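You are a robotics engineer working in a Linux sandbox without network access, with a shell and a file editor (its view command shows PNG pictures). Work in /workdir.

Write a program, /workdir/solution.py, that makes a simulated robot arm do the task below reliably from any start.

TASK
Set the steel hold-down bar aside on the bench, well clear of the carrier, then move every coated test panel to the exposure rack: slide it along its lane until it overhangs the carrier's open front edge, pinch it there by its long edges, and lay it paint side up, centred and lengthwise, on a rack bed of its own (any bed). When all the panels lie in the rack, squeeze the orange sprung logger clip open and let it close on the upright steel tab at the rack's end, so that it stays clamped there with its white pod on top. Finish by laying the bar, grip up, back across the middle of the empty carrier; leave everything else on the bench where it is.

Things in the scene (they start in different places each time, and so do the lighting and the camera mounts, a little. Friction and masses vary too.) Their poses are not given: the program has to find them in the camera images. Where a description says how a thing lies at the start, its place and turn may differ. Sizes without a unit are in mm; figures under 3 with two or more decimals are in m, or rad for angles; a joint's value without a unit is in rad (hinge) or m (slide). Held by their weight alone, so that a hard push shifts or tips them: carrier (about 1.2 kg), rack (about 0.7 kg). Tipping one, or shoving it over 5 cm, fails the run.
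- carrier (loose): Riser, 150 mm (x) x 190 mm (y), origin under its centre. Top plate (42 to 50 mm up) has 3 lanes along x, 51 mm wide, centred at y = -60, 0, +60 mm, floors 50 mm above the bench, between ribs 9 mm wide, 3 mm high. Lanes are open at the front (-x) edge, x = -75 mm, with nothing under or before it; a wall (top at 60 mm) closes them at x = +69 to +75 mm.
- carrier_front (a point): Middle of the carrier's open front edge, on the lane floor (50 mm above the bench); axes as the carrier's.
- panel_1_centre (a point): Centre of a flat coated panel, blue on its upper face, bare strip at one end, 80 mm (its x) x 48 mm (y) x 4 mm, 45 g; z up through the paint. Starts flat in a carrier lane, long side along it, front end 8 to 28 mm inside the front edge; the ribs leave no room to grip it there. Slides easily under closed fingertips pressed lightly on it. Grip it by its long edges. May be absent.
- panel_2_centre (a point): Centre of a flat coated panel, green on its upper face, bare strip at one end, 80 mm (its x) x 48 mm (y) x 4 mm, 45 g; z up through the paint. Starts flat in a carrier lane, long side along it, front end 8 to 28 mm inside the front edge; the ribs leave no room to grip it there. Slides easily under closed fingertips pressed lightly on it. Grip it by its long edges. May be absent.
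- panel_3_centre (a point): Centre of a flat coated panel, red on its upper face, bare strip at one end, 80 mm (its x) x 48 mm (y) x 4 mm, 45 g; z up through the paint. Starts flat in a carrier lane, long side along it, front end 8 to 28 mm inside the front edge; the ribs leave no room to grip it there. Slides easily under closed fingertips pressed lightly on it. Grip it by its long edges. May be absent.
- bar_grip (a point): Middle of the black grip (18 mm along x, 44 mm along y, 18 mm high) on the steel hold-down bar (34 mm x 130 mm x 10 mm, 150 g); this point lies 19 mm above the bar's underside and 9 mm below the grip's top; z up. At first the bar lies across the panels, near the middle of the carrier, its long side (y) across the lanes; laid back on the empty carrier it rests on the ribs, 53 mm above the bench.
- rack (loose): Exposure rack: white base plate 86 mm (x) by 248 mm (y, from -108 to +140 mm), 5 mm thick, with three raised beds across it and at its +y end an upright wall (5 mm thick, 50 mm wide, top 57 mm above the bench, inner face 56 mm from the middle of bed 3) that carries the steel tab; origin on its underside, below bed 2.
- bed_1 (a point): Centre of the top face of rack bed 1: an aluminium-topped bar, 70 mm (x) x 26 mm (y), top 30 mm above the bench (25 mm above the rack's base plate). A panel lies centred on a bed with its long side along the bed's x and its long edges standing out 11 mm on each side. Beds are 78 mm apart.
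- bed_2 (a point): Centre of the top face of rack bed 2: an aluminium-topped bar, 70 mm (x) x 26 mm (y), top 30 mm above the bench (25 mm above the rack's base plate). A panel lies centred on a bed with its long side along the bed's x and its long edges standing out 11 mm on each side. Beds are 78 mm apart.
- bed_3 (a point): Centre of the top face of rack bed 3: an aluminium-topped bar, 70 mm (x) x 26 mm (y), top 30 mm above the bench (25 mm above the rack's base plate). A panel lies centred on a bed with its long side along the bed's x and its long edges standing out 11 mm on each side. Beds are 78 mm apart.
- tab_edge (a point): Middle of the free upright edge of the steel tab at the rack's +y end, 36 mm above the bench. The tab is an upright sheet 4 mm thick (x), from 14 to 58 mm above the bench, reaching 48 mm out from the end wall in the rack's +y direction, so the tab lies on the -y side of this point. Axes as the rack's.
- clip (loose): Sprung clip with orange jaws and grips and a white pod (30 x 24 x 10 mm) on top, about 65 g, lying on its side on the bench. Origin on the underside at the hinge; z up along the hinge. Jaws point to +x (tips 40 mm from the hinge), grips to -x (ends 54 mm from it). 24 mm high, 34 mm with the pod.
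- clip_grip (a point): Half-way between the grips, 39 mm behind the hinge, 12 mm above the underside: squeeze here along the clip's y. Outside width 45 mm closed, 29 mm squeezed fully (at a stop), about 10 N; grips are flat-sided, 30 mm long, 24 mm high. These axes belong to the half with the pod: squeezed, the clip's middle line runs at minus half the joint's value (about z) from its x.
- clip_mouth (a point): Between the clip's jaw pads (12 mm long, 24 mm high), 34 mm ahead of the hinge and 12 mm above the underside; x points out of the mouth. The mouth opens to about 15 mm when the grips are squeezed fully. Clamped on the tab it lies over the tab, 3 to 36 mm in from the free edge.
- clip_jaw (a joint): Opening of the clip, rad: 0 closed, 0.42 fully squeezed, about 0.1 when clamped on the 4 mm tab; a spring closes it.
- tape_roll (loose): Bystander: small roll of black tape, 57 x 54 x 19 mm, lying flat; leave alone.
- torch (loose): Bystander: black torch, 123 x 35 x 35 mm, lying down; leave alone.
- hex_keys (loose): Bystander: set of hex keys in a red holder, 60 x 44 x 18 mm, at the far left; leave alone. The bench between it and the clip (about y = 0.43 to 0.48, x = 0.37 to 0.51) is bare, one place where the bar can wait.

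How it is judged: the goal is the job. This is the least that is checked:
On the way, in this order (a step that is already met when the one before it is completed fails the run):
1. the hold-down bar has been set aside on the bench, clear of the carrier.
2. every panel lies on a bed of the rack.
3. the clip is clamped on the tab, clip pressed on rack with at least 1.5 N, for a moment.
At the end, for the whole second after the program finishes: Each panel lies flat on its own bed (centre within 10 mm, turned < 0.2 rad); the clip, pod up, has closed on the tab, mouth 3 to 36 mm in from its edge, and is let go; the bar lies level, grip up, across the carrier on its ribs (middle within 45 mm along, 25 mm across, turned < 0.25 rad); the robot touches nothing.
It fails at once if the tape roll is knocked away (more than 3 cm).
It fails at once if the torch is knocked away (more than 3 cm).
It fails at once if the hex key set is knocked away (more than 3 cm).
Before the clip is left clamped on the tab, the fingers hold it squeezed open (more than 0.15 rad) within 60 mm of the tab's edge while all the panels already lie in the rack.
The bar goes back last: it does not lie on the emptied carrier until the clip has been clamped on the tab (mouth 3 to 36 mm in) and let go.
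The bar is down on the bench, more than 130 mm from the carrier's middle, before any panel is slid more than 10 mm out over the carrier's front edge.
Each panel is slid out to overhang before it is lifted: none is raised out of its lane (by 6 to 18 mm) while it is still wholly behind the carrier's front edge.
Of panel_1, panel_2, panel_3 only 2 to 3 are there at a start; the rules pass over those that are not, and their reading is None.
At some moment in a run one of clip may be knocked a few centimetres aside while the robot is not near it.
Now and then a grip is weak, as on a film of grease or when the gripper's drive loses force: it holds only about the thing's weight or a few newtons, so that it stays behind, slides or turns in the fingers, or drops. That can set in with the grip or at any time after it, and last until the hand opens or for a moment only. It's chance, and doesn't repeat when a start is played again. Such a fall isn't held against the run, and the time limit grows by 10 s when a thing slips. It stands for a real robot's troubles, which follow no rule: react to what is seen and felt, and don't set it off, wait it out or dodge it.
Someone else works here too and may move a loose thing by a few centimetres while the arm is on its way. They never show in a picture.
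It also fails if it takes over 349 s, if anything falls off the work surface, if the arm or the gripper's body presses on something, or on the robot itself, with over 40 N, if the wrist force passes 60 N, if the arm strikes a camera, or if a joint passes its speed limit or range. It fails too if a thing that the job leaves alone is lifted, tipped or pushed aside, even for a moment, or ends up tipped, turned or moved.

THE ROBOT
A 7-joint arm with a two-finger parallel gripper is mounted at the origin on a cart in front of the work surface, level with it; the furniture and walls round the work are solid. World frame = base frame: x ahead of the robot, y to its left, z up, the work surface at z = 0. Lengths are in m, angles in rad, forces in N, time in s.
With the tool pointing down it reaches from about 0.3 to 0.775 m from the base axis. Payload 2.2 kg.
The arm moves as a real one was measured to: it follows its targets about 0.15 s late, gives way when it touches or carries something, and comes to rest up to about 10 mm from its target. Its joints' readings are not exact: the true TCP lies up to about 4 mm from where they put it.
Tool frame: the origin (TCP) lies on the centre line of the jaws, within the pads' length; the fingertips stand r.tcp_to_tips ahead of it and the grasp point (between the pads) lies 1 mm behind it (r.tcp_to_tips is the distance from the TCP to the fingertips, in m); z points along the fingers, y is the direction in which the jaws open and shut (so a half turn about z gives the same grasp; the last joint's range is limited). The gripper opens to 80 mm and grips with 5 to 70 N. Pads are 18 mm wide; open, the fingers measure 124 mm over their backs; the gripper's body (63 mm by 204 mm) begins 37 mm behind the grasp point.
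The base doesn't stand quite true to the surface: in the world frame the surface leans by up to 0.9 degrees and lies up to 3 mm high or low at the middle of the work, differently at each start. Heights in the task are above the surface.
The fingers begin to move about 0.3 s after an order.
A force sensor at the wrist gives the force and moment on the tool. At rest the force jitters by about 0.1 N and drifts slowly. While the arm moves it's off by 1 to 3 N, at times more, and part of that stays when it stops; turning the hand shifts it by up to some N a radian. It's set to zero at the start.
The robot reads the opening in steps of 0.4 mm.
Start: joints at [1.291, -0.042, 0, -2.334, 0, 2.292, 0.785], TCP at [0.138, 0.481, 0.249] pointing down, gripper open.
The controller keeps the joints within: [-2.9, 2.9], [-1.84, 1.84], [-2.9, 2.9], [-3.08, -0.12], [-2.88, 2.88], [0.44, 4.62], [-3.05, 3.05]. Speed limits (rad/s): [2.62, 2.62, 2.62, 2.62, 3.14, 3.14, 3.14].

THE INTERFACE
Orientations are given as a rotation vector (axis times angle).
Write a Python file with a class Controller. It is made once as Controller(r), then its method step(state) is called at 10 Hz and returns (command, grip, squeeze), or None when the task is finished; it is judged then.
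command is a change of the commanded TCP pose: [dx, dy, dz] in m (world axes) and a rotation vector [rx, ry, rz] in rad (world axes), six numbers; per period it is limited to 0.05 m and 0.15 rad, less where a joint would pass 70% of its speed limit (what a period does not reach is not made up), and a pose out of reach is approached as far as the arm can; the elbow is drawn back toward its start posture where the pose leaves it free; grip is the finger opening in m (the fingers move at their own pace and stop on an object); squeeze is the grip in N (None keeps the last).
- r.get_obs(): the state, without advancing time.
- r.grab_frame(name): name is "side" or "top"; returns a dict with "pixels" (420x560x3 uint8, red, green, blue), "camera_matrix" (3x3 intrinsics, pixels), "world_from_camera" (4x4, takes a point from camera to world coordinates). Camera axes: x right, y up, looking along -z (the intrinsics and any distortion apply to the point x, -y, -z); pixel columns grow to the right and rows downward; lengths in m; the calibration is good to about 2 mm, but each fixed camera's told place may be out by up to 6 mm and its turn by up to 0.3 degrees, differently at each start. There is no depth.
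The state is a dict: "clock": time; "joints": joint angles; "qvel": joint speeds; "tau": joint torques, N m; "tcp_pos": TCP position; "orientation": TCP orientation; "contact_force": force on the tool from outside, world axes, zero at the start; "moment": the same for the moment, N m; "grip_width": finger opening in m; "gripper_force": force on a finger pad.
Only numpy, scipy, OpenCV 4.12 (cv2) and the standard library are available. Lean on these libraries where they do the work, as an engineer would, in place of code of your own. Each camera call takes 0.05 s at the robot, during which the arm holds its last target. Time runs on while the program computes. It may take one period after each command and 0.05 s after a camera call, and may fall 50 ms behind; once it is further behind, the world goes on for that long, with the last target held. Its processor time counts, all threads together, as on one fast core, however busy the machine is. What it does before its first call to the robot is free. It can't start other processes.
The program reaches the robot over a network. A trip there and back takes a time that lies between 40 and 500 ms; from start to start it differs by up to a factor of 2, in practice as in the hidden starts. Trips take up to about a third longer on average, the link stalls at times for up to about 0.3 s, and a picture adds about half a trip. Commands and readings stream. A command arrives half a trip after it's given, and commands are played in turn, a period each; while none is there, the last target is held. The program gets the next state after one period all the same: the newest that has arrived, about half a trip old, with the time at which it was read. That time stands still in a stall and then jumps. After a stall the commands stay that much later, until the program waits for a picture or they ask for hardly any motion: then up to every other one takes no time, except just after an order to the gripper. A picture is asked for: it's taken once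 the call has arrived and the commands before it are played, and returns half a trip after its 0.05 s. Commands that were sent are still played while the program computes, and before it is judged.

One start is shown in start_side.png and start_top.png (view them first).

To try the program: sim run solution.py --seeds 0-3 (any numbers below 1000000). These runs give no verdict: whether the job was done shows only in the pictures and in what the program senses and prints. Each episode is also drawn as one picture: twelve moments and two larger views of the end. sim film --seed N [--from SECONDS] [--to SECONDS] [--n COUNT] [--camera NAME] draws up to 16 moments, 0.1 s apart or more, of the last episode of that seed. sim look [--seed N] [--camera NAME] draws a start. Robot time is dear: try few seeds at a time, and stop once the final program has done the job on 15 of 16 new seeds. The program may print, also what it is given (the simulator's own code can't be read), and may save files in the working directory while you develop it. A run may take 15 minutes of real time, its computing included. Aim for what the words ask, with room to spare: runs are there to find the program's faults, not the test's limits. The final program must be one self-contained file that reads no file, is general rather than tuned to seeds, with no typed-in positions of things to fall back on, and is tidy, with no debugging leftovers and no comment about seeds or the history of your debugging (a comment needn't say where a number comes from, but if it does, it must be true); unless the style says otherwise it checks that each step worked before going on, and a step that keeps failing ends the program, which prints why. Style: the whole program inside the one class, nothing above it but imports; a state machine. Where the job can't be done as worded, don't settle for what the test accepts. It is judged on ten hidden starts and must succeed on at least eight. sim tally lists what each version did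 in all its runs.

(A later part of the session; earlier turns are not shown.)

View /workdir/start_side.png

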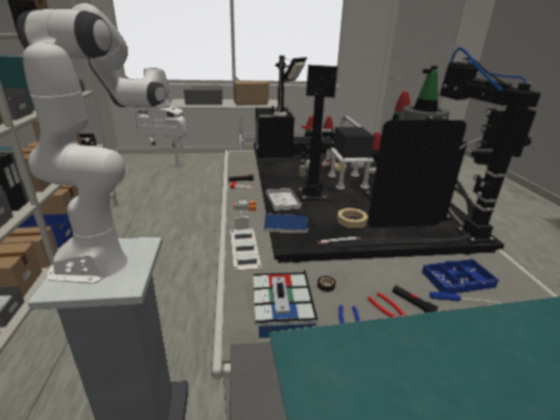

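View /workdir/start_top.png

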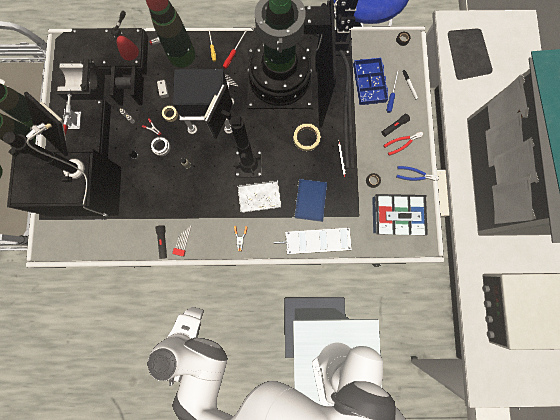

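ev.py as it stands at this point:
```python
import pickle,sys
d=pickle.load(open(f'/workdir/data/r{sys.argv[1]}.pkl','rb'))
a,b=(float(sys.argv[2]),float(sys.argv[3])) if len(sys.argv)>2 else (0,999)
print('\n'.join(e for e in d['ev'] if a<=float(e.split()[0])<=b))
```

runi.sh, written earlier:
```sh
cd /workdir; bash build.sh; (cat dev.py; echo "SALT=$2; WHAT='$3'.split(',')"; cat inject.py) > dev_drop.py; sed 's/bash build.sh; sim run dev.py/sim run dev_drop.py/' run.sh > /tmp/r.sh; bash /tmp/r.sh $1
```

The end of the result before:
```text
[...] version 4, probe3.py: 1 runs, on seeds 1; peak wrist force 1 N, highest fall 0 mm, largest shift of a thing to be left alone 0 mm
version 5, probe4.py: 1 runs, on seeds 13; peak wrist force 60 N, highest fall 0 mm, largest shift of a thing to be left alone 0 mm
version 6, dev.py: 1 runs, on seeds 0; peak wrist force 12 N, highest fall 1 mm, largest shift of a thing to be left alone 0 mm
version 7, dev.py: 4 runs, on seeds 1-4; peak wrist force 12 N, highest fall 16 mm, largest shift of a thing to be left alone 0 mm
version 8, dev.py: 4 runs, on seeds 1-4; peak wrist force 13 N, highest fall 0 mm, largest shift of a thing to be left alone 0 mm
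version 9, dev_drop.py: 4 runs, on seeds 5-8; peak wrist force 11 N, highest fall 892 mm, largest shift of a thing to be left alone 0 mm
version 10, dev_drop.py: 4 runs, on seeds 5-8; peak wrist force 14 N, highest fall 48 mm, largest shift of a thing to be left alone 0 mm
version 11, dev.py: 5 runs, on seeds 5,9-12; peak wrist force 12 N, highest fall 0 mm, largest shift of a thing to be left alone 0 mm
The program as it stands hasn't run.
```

```bash
cd /workdir && cat > inject.py <<'E'

Dev=Controller
class Controller(Dev):
    def step(s,st):
        r=Dev.step(s,st)
        if r is None: return r
        if not hasattr(s,'plan'):
            g=np.random.default_rng(s.id+SALT); s.cnt={}; s.op=0; s.weak=False
            s.plan={('park_bar',1):int(g.integers(25,55)),('clamp_clip',1):int(g.integers(15,75))}
            print('plan',s.plan); s.prev=None
        if s.state!=s.prev: s.cnt[s.state]=s.cnt.get(s.state,0)+1; s.tick=0; s.prev=s.state
        s.tick+=1
        if s.plan.get((s.state,s.cnt[s.state]))==s.tick and s.held:
            s.say('INJECT',st['tcp_pos'].round(3))
            if s.held.name=='clip': s.weak=True
            else: s.op=4; s.w=s.held.width+.0015
        if s.op: s.op-=1; return r[0],s.w,r[2]
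        if s.weak and r[1]>0: s.weak=False
        if s.weak: return r[0],r[1],5.0
        return r
E
bash runi.sh 14-15 1 x; for s in 14 15; do python3 ev.py $s | grep -v "pic \|track" ; done
```

```text
seed 14: ran (233.9 s, 6.56 s of it while the program computed)
  peaks (forces smoothed over 0.04 s; joint_speed as a share of its limit): {'wrist_N': 11.96, 'joint_speed': 0.4}; upsets: ['clip knocked at 19.4 s']
  printed:
    ID 94847527
    plan {('park_bar', 1): 41, ('clamp_clip', 1): 19}
    34.0 s, park_bar (bar): it slipped out of the fingers
    167.5 s: the clip is not held well; setting it down to grip it again.
    211.4 s: the grip on bar is weak; gripping again.
    Done at 230.9 s.
    END clip mouth [ 0.4 24.  42.1] tilt [0.04 0.09] panels [([-0.7, -78.8, 30.0], -0.01), ([-1.4, -0.3, 30.0], 0.01), ([-1.3, 77.8, 30.0], -0.03)] bar [-0.6  1.7 53. ]
seed 15: ran (180.5 s, 4.67 s of it while the program computed)
  peaks (forces smoothed over 0.04 s; joint_speed as a share of its limit): {'wrist_N': 10.78, 'joint_speed': 0.42}; upsets: ['clip knocked at 28.5 s']
  printed:
    ID 99803139
    plan {('park_bar', 1): 41, ('clamp_clip', 1): 57}
    33.6 s, park_bar (bar): it slipped out of the fingers
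    Done at 177.7 s.
    END clip mouth [-0.1 22.7 42.3] tilt [-0.    0.08] panels [([0.5, -77.4, 30.0], -0.03), ([0.8, 1.2, 30.0], -0.03)] bar [-0.3  2.6 53. ]
seed 14 drawn, picture: /workdir/pics/film_41_14.png
seed 15 drawn, picture: /workdir/pics/film_41_15.png
2 run
1.8 -> feel_bench None
9.6    touch err 3.7
14.4 -> pick_bar bar
21.4    touch err 0.1
22.2    grasp bar [ 0.455 -0.21   0.075  0.     0.     1.513] [0.    0.    0.021] 0.038
28.9 -> park_bar bar
32.9 INJECT [0.44  0.363 0.112]
34.0 -> recover bar
34.6 -> survey bar
37.1    free fit bar [ 0.4323  0.4173  0.0018  0.0015 -0.0124  1.2217]
37.1    LOC bar [0.4326 0.4172 0.     0.     0.     1.2201] 
37.1 -> slide_panel red
47.1    touch err -0.0
51.3 -> pick_panel red
52.8    grasp red [ 0.375 -0.149  0.053  0.     0.    -0.044] [-0.027  0.     0.003] 0.068
59.4    droop 0.012
59.4 -> lay_panel red
65.7    release [ 0.4609  0.1087  0.0302 -0.0022 -0.0047 -0.012 ] False [-0.9 -0.3  4.9]
66.4 -> survey red
70.8    free fit red [ 0.4603  0.108   0.0299 -0.0657 -0.0748 -0.0315]
70.8    LOC red [ 0.4599  0.108   0.03    0.      0.     -0.0337] ('rack-local', array([-0.9, 77.3, 30. ]))
70.8 -> slide_panel green
77.9    touch err 0.1
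82.0 -> pick_panel green
83.5    grasp green [ 0.372 -0.208  0.053  0.     0.    -0.044] [-0.027  0.     0.003] 0.068
90.3    droop 0.025
90.3 -> lay_panel green
96.6    release [ 0.46    0.0309  0.03   -0.0024 -0.0047 -0.0117] False [-1.2  0.   5. ]
97.3 -> survey green
101.5    free fit green [ 0.4588  0.0304  0.0308  0.0144 -0.0048 -0.0126]
101.5    LOC green [ 0.4588  0.0303  0.03    0.      0.     -0.0105] ('rack-local', array([-1.2, -0.7, 30. ]))
101.5 -> slide_panel blue
108.5    touch err 0.3
112.7 -> pick_panel blue
114.2    grasp blue [ 0.37  -0.268  0.053  0.     0.    -0.044] [-0.026  0.     0.003] 0.068
120.9    droop 0.012
120.9 -> lay_panel blue
126.9    release [ 0.4589 -0.0469  0.0299 -0.0027 -0.0028 -0.0131] False [-1.3  0.1  3.6]
127.6 -> survey blue
131.4    free fit blue [ 0.4585 -0.048   0.0305 -0.0279 -0.0367 -0.0296]
131.4    LOC blue [ 0.4583 -0.048   0.03    0.      0.     -0.0349] ('rack-local', array([ -0.7, -79.3,  30. ]))
131.4 -> pick_clip clip
131.4 -> lift_clip_by_pod clip
137.1    grasp clip [ 0.44   0.239  0.034  0.     0.    -1.018] [0.001 0.    0.034] 0.05
142.0 -> set_down_clip clip
148.9    release [ 4.2250e-01  2.6860e-01 -2.0000e-04 -4.0000e-04  2.5000e-03 -2.6396e+00] [-0.0694 -0.0333  0.0117] [-1.2 -0.8  4.3]
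149.8 -> survey clip
154.2    free fit clip [ 4.2530e-01  2.7100e-01 -1.5000e-03 -2.5700e-02  3.6800e-02 -2.6634e+00]
154.2    LOC clip [ 0.4253  0.2699  0.      0.      0.     -2.6474] 
154.2 -> pick_clip clip
158.2    grasp clip [0.46  0.288 0.018 0.    0.    0.494] [-0.039  0.     0.018] 0.062
163.9 -> clamp_clip clip
165.7 INJECT [0.455 0.302 0.061]
167.5 -> set_down_clip clip
172.3    release [ 4.1970e-01  3.1860e-01 -5.0000e-04 -1.1000e-03 -1.7000e-03 -1.5779e+00] [-0.0429 -0.066   0.0115] [-1.3 -0.5  4.9]
173.4 -> survey clip
178.4    free fit clip [ 0.4186  0.3234 -0.0031 -0.0047  0.0758 -1.5866]
178.4    LOC clip [ 0.4187  0.3212  0.      0.      0.     -1.5836] 
178.4 -> pick_clip clip
183.6    grasp clip [0.419 0.36  0.018 0.    0.    1.558] [-0.039  0.     0.018] 0.062
189.1 -> clamp_clip clip
191.2    droop -0.000
191.2    clip_offset -0.0017
197.7    release [ 4.6140e-01  2.2780e-01  3.7400e-02 -1.0000e-04  1.4000e-03 -1.5832e+00] [-0.0009  0.0246  0.0494] [-0.  -0.4 -0.6]
198.7 -> survey clip
203.0    free fit clip [ 0.4627  0.2288  0.0336  0.0336  0.0951 -1.5773]
203.0    LOC clip [ 0.4627  0.2288  0.0336  0.0336  0.0951 -1.5773] ('mouth', array([-0.2, 24.1, 42.3]))
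203.0 -> pick_bar bar
207.4    grasp bar [ 0.433  0.418  0.021  0.     0.    -0.351] [0.    0.    0.021] 0.038
211.4    release None None [-0.3  0.  -0.4]
214.2 -> return_bar bar
225.8    release [ 4.6440e-01 -2.1190e-01  5.3600e-02  3.0000e-04  4.3000e-03  3.1034e+00] False [-1.3  0.6  3.1]
226.7 -> survey bar
230.9    free fit bar [ 0.4646 -0.2107  0.0534  0.0292  0.0282  3.0954]
230.9    LOC bar [ 0.4641 -0.2104  0.053   0.      0.      3.0982] 
230.9 -> None bar
1.6 -> feel_bench None
9.3    touch err 1.3
14.2 -> pick_bar bar
21.3    touch err -3.0
22.0    grasp bar [ 0.498 -0.234  0.075  0.     0.     1.327] [0.    0.    0.021] 0.038
28.5 -> park_bar bar
32.5 INJECT [0.441 0.345 0.112]
33.6 -> recover bar
34.2 -> survey bar
37.1    free fit bar [ 0.422   0.4802  0.0051 -0.0241 -0.0707  1.7359]
37.1    LOC bar [0.4221 0.4802 0.     0.     0.     1.7372] 
37.1 -> slide_panel red
48.4    touch err -0.2
52.4 -> pick_panel red
53.9    grasp red [ 0.435 -0.15   0.053  0.     0.    -0.288] [-0.027  0.     0.003] 0.068
60.5    droop 0.012
60.5 -> lay_panel red
66.6    release [ 0.4553  0.0588  0.0297 -0.001  -0.      0.1088] False [-1.5 -1.6  7.6]
67.3 -> survey red
71.6    free fit red [ 0.4563  0.0593  0.0302 -0.0234 -0.0211  0.0856]
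71.6    LOC red [0.4561 0.0593 0.03   0.     0.     0.0828] ('rack-local', array([ 0.9,  0.4, 30. ]))
71.6 -> slide_panel blue
78.6    touch err -0.1
82.6 -> pick_panel blue
84.1    grasp blue [ 0.401 -0.266  0.053  0.     0.    -0.289] [-0.026  0.     0.003] 0.068
90.8    droop 0.012
90.8 -> lay_panel blue
97.1    release [ 4.639e-01 -1.900e-02  2.970e-02 -6.000e-04  3.000e-04  1.058e-01] False [-1.9 -0.4  6.5]
97.8 -> survey blue
101.2    free fit blue [ 0.4647 -0.0191  0.0306 -0.0014 -0.0125  0.0807]
101.2    LOC blue [ 0.4646 -0.0192  0.03    0.      0.      0.0796] ('rack-local', array([  0.7, -77.5,  30. ]))
101.2 -> pick_clip clip
107.3    grasp clip [0.448 0.405 0.018 0.    0.    0.217] [-0.039  0.     0.018] 0.062
112.5 -> clamp_clip clip
116.4    droop -0.063
116.4    clip_offset -0.0036
118.8 INJECT [0.428 0.314 0.059]
121.4    release [ 4.3360e-01  2.5410e-01  3.9300e-02  1.0000e-03 -1.0000e-04 -1.4587e+00] [0.0003 0.0236 0.0513] [0.1 2.  0.4]
122.4 -> survey clip
126.9    free fit clip [ 4.3030e-01  2.6630e-01 -1.4000e-03 -7.7000e-03  7.2000e-02 -1.4547e+00]
126.9    LOC clip [ 0.431   0.2642  0.      0.      0.     -1.45  ] 
126.9 -> pick_clip clip
132.2    grasp clip [ 0.426  0.303  0.018 -0.1    0.     1.692] [-0.039  0.     0.018] 0.062
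138.1 -> clamp_clip clip
141.6    droop -0.050
141.6    clip_offset -0.0029
147.9    release [ 4.3380e-01  2.4850e-01  3.7700e-02 -2.0000e-04  2.0000e-03 -1.4599e+00] [-0.0003  0.0244  0.0496] [ 0.1  0.  -0.5]
148.9 -> survey clip
153.4    free fit clip [ 0.4332  0.2508  0.0329 -0.0032  0.0803 -1.4421]
153.4    LOC clip [ 0.4332  0.2508  0.0329 -0.0032  0.0803 -1.4421] ('mouth', array([-0. , 22.7, 42.2]))
153.4 -> pick_bar bar
157.9    grasp bar [0.423 0.48  0.021 0.    0.    0.165] [0.    0.    0.021] 0.038
163.0 -> return_bar bar
172.9    release [ 5.0730e-01 -2.3490e-01  5.3000e-02  1.0000e-04  1.3000e-03  2.8538e+00] False [-0.2  0.2  2.7]
173.8 -> survey bar
177.7    free fit bar [ 5.0680e-01 -2.3230e-01  5.2600e-02  3.1900e-02 -1.0000e-04  2.8557e+00]
177.7    LOC bar [ 0.5069 -0.2317  0.053   0.      0.      2.8518] 
177.7 -> None bar
```

```bash
cd /workdir && md5sum solution.py && sim run solution.py --seeds 100-103 | tee -a final.txt
```

```text
2eb98bd38def15f4e102c939ed921129  solution.py
seed 100: ran (193.37 s, 3.88 s of it while the program computed)
  peaks (forces smoothed over 0.04 s; joint_speed as a share of its limit): {'wrist_N': 11.69, 'joint_speed': 0.41}; upsets: ['clip knocked at 17.4 s']
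  printed:
    64.0 s: the grip on red is weak; gripping again.
    Done at 191.0 s.
seed 101: ran (155.93 s, 3.36 s of it while the program computed)
  peaks (forces smoothed over 0.04 s; joint_speed as a share of its limit): {'wrist_N': 11.06, 'joint_speed': 0.4}; upsets: ['clip knocked at 29.1 s']
  printed:
    Done at 153.9 s.
seed 102: ran (212.94 s, 4.45 s of it while the program computed)
  peaks (forces smoothed over 0.04 s; joint_speed as a share of its limit): {'wrist_N': 11.79, 'joint_speed': 0.41}; upsets: ['rack was moved 26 mm at 12.9 s', 'clip knocked at 49.6 s']
  printed:
    Done at 210.7 s.
seed 103: ran (201.32 s, 3.57 s of it while the program computed)
  peaks (forces smoothed over 0.04 s; joint_speed as a share of its limit): {'wrist_N': 11.47, 'joint_speed': 0.39}; upsets: ['rack was moved 18 mm at 13.6 s', 'clip knocked at 31.7 s']
  printed:
    Done at 199.0 s.
seed 100 drawn, picture: /workdir/pics/film_45_100.png
seed 101 drawn, picture: /workdir/pics/film_45_101.png
seed 102 drawn, picture: /workdir/pics/film_45_102.png
seed 103 drawn, picture: /workdir/pics/film_45_103.png
4 run
```

View /workdir/pics/film_45_100.png

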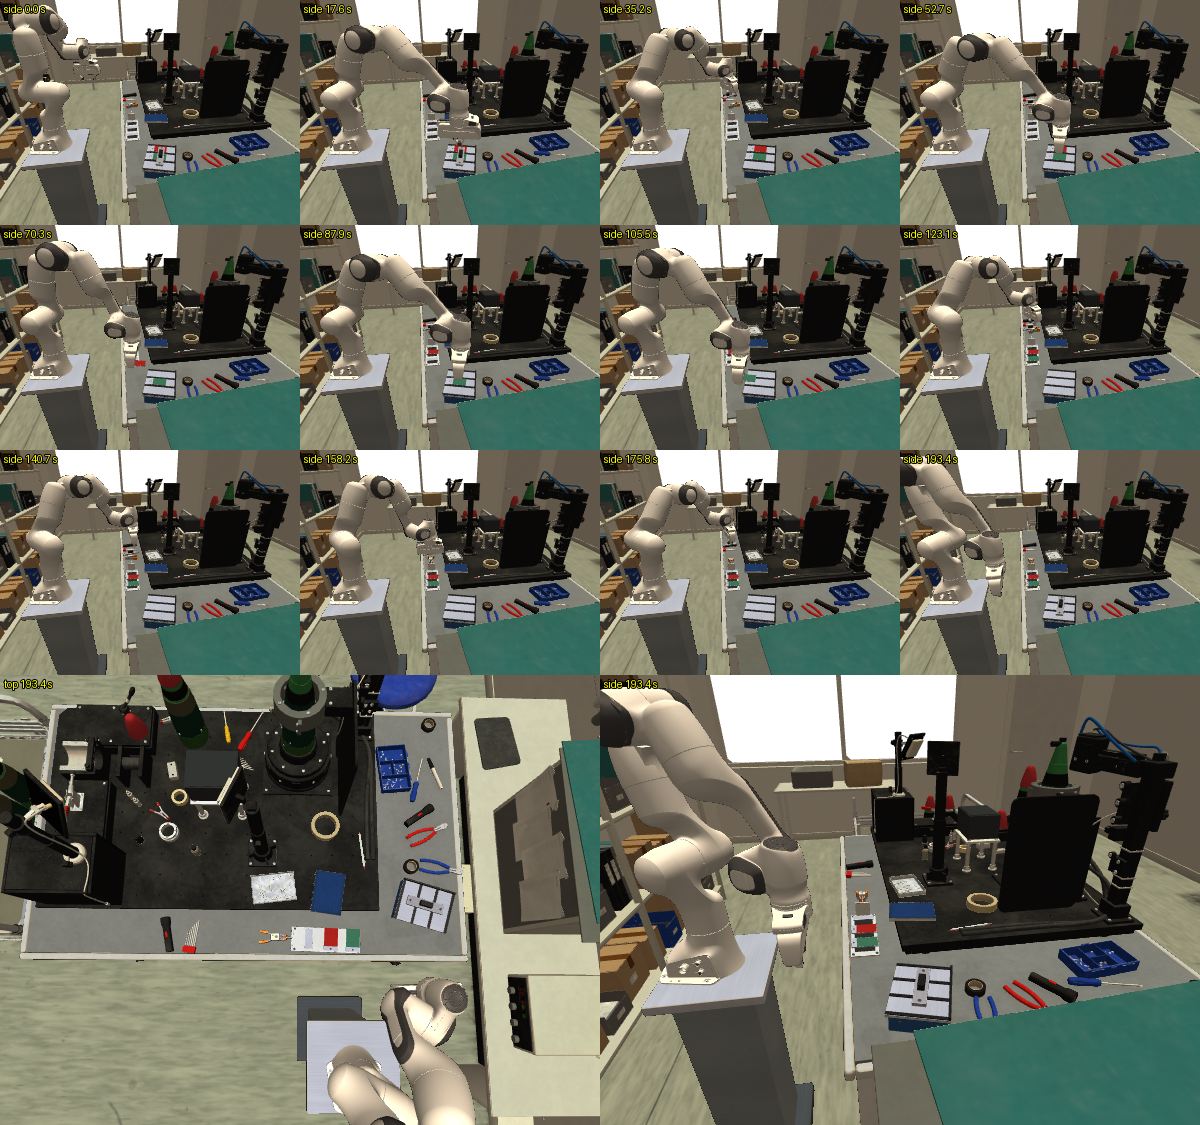

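```bash
cd /workdir && cat > ends.py <<'E'
import sys,glob,cv2,numpy as np
rows=[]
for s in sys.argv[1:]:
    f=sorted(glob.glob(f'pics/film_*_{s}.png'),key=lambda p:int(p.split('_')[1]))[-1]
    im=cv2.imread(f)
    a=cv2.resize(im[860:975,140:480],None,fx=3,fy=3,interpolation=cv2.INTER_CUBIC)
    b=cv2.resize(im[850:1030,830:1000],None,fx=345/180,fy=345/180,interpolation=cv2.INTER_CUBIC)[:345]
    c=cv2.resize(im[105:185,105:205],None,fx=345/80,fy=345/80,interpolation=cv2.INTER_CUBIC)[:345]
    r=np.hstack([a,b,c]); cv2.putText(r,s,(5,25),0,.9,(0,255,255),2); rows.append(r)
cv2.imwrite('z1.png',np.vstack(rows))
E
python3 ends.py 100 101 102 103; cp z1.png z2.png; sim run solution.py --seeds 104-107 | tee -a final.txt; python3 ends.py 104 105 106 107
```

View /workdir/z2.png

View /workdir/z1.png

```text
seed 104: ran (199.07 s, 4.12 s of it while the program computed)
  peaks (forces smoothed over 0.04 s; joint_speed as a share of its limit): {'wrist_N': 10.77, 'joint_speed': 0.39}; upsets: ['clip knocked at 26.8 s']
  printed:
    Done at 196.9 s.
seed 105: ran (188.12 s, 3.67 s of it while the program computed)
  peaks (forces smoothed over 0.04 s; joint_speed as a share of its limit): {'wrist_N': 11.95, 'joint_speed': 0.4}; upsets: ['rack was moved 29 mm at 16.0 s', 'clip knocked at 42.6 s']
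  printed:
    72.0 s: the grip on red is weak; gripping again.
    108.5 s: the grip on blue is weak; gripping again.
    Done at 185.7 s.
seed 106: ran (195.97 s, 4.3 s of it while the program computed)
  peaks (forces smoothed over 0.04 s; joint_speed as a share of its limit): {'wrist_N': 11.43, 'joint_speed': 0.4}; upsets: ['clip knocked at 47.2 s']
  printed:
    120.0 s, lift_clip_by_pod (clip): it slipped out of the fingers
    Done at 193.8 s.
seed 107: ran (231.81 s, 4.55 s of it while the program computed)
  peaks (forces smoothed over 0.04 s; joint_speed as a share of its limit): {'wrist_N': 12.76, 'joint_speed': 0.4}; upsets: ['clip knocked at 17.0 s']
  printed:
    Done at 229.3 s.
seed 104 drawn, picture: /workdir/pics/film_49_104.png
seed 105 drawn, picture: /workdir/pics/film_49_105.png
seed 106 drawn, picture: /workdir/pics/film_49_106.png
seed 107 drawn, picture: /workdir/pics/film_49_107.png
4 run
```

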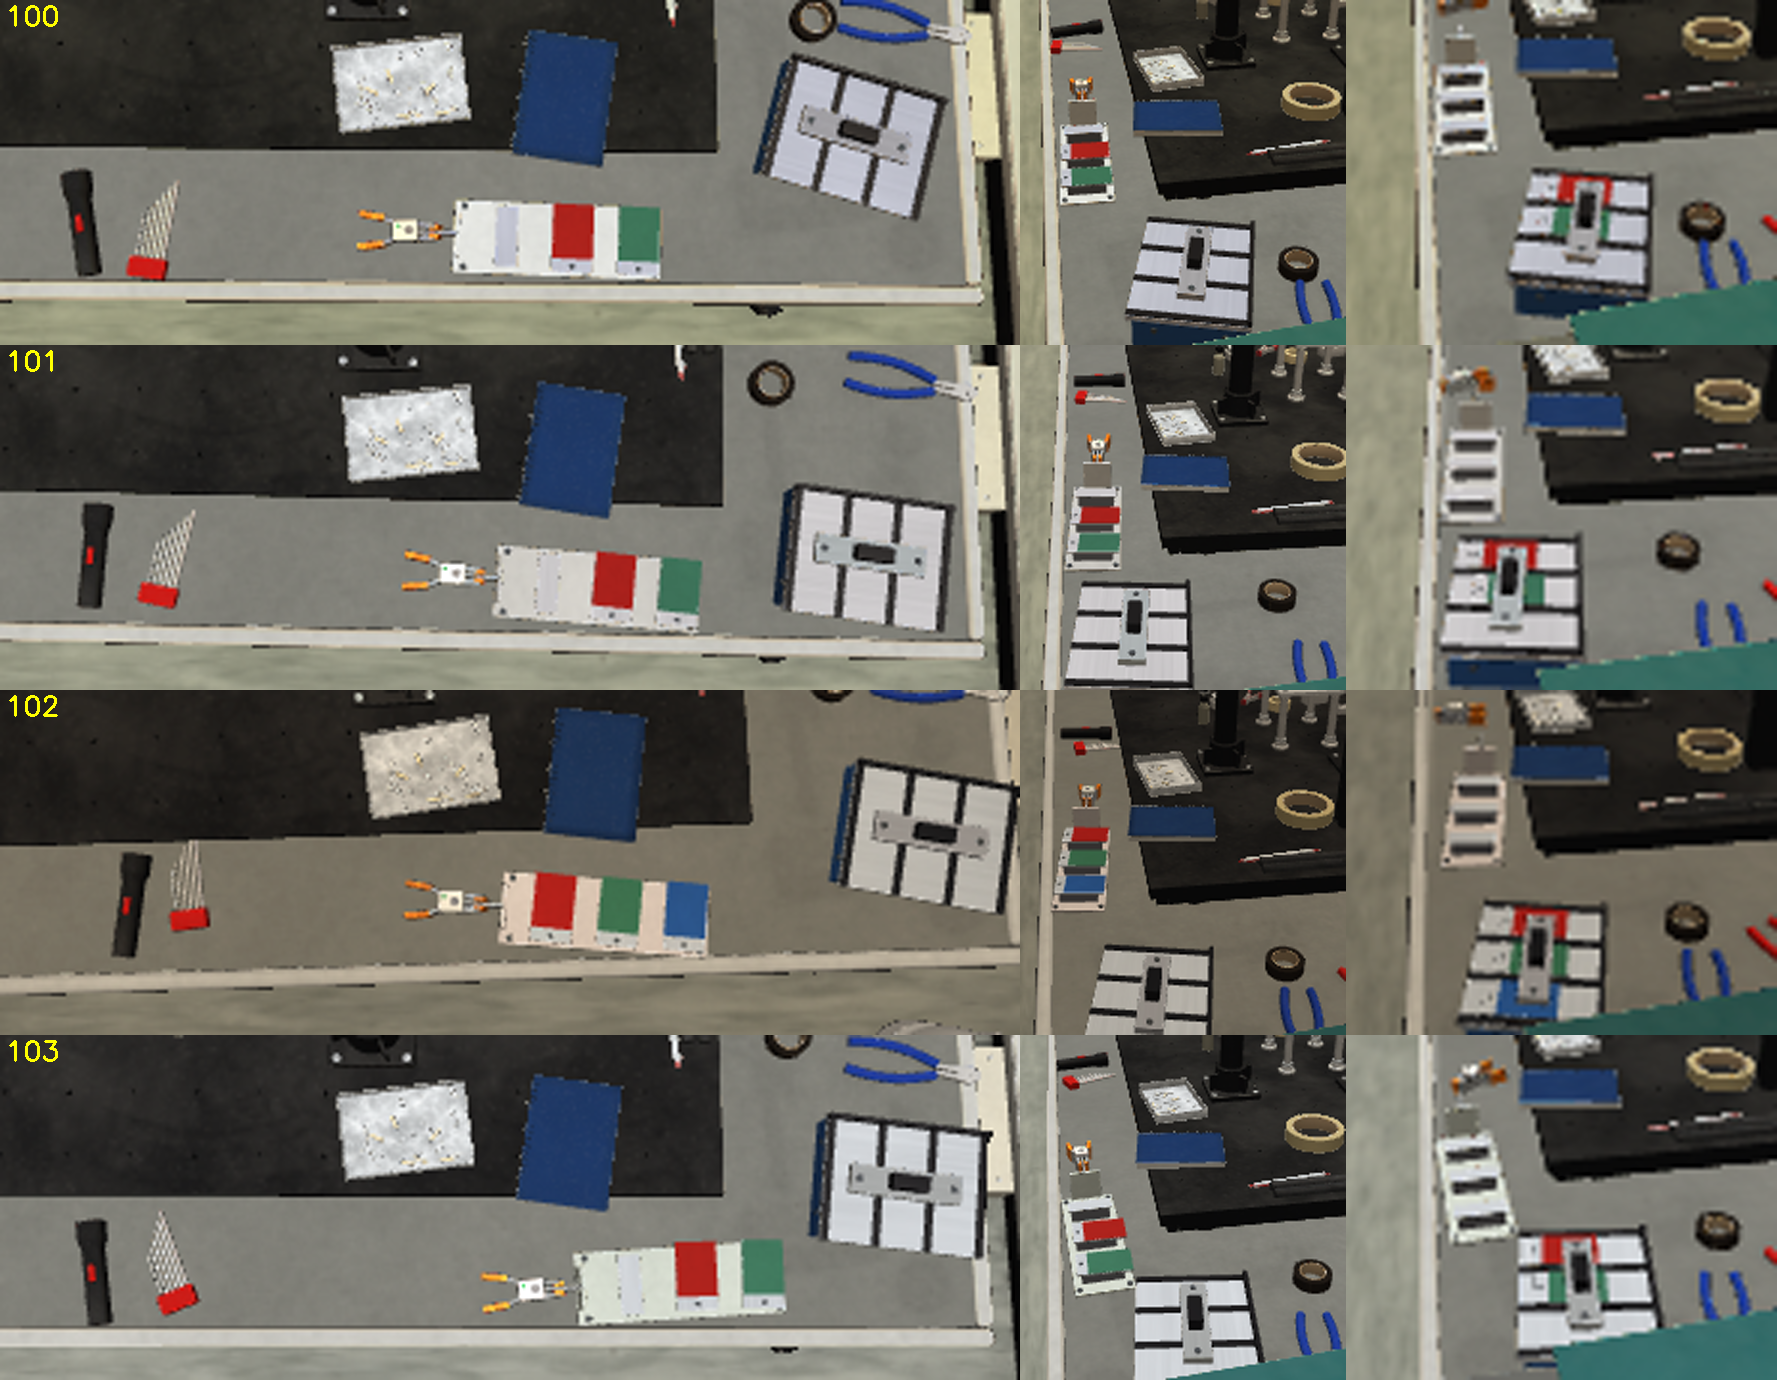

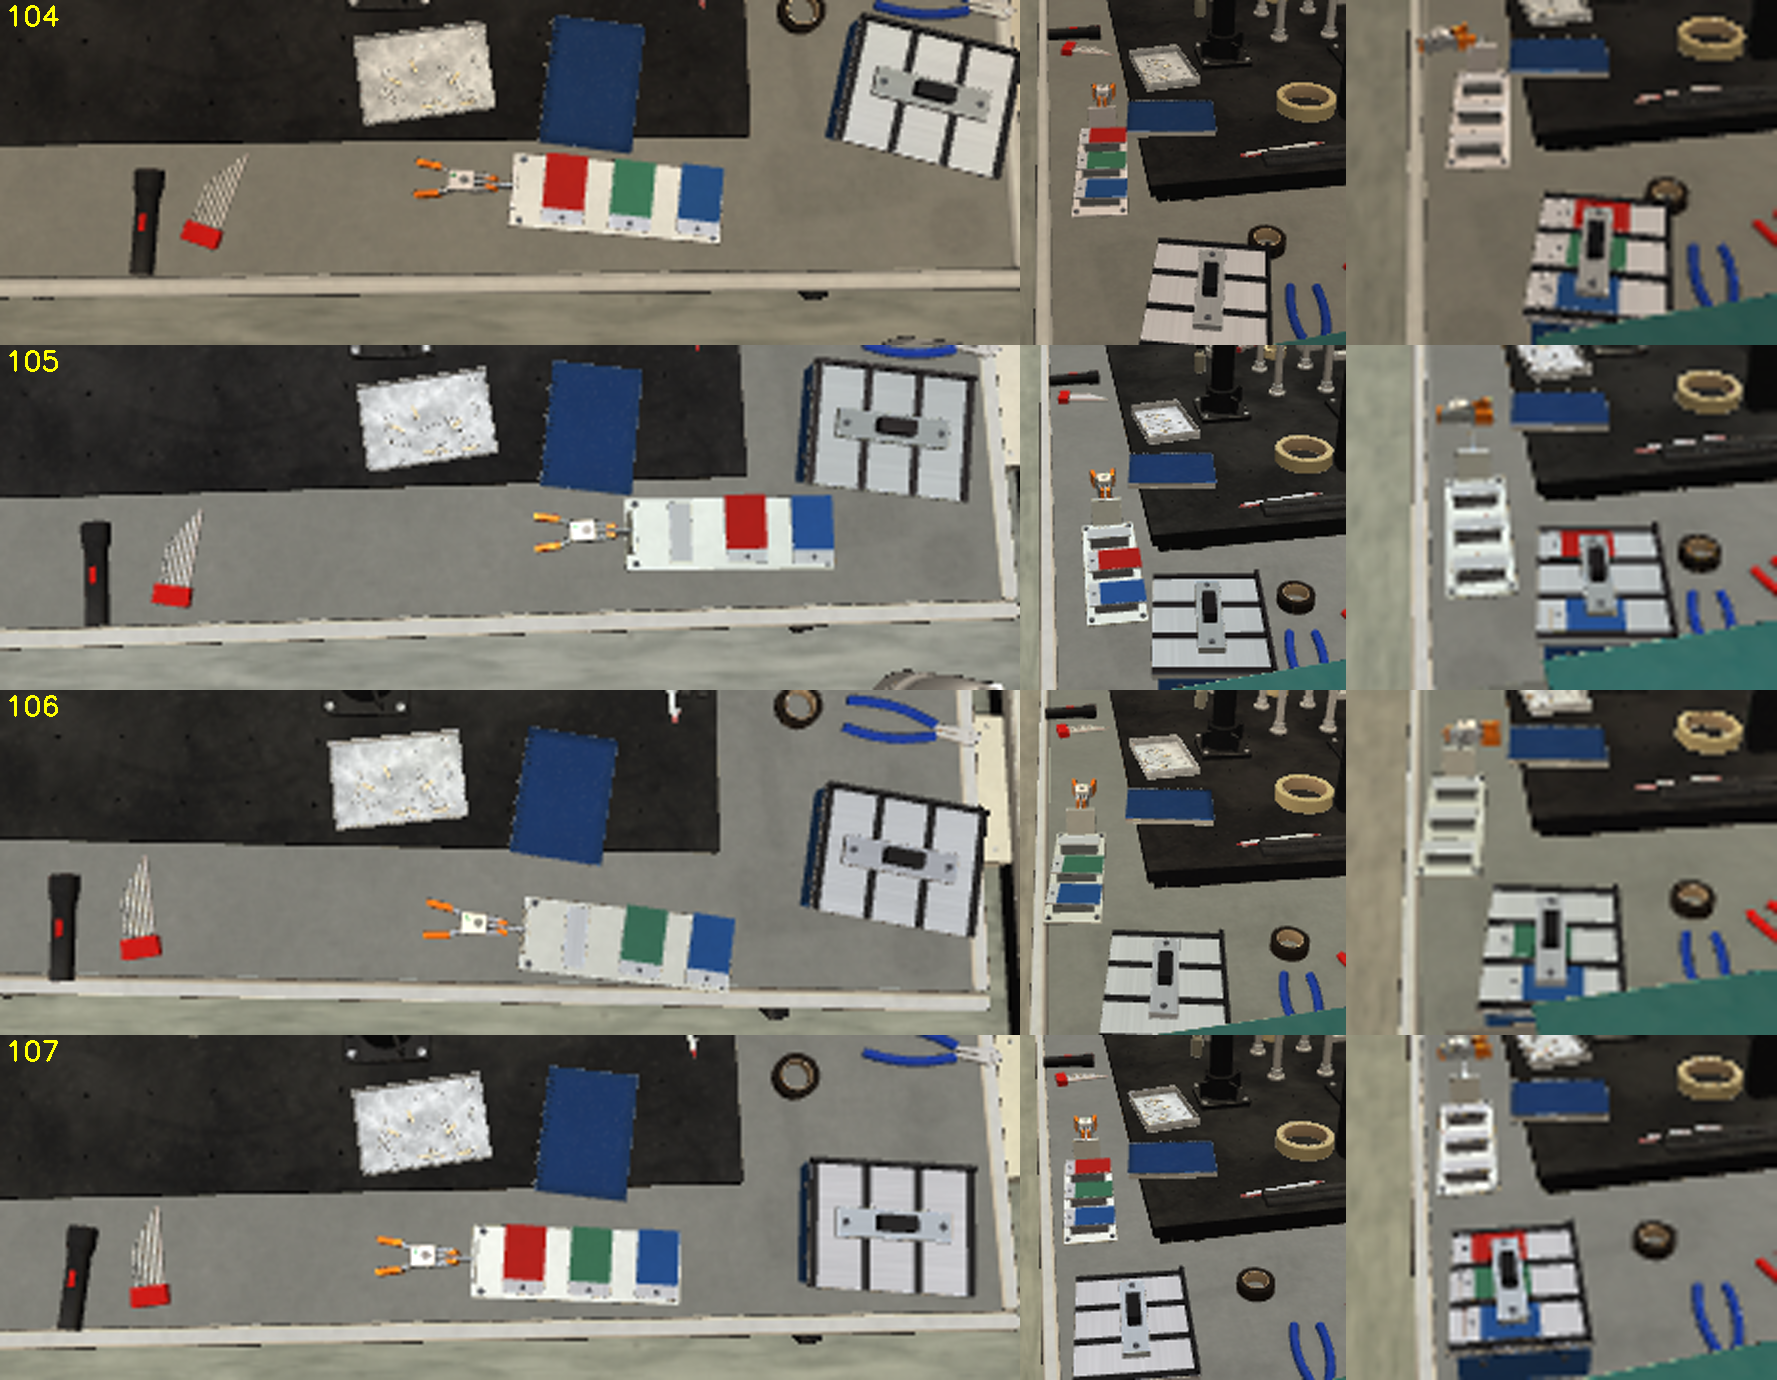

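```bash
cd /workdir && md5sum solution.py; sim film --seed 106 --from 114 --to 125 --n 12 --camera side; sim tally | tail -3
```

```text
2eb98bd38def15f4e102c939ed921129  solution.py
picture: /workdir/pics/part_4_106.png
version 11, dev.py: 5 runs, on seeds 5,9-12; peak wrist force 12 N, highest fall 0 mm, largest shift of a thing to be left alone 0 mm
version 12, dev_drop.py: 2 runs, on seeds 14-15; peak wrist force 12 N, highest fall 64 mm, largest shift of a thing to be left alone 0 mm
version 13, solution.py as it stands: 8 runs, on seeds 100-107; peak wrist force 13 N, highest fall 0 mm, largest shift of a thing to be left alone 0 mm
```

View /workdir/pics/part_4_106.png

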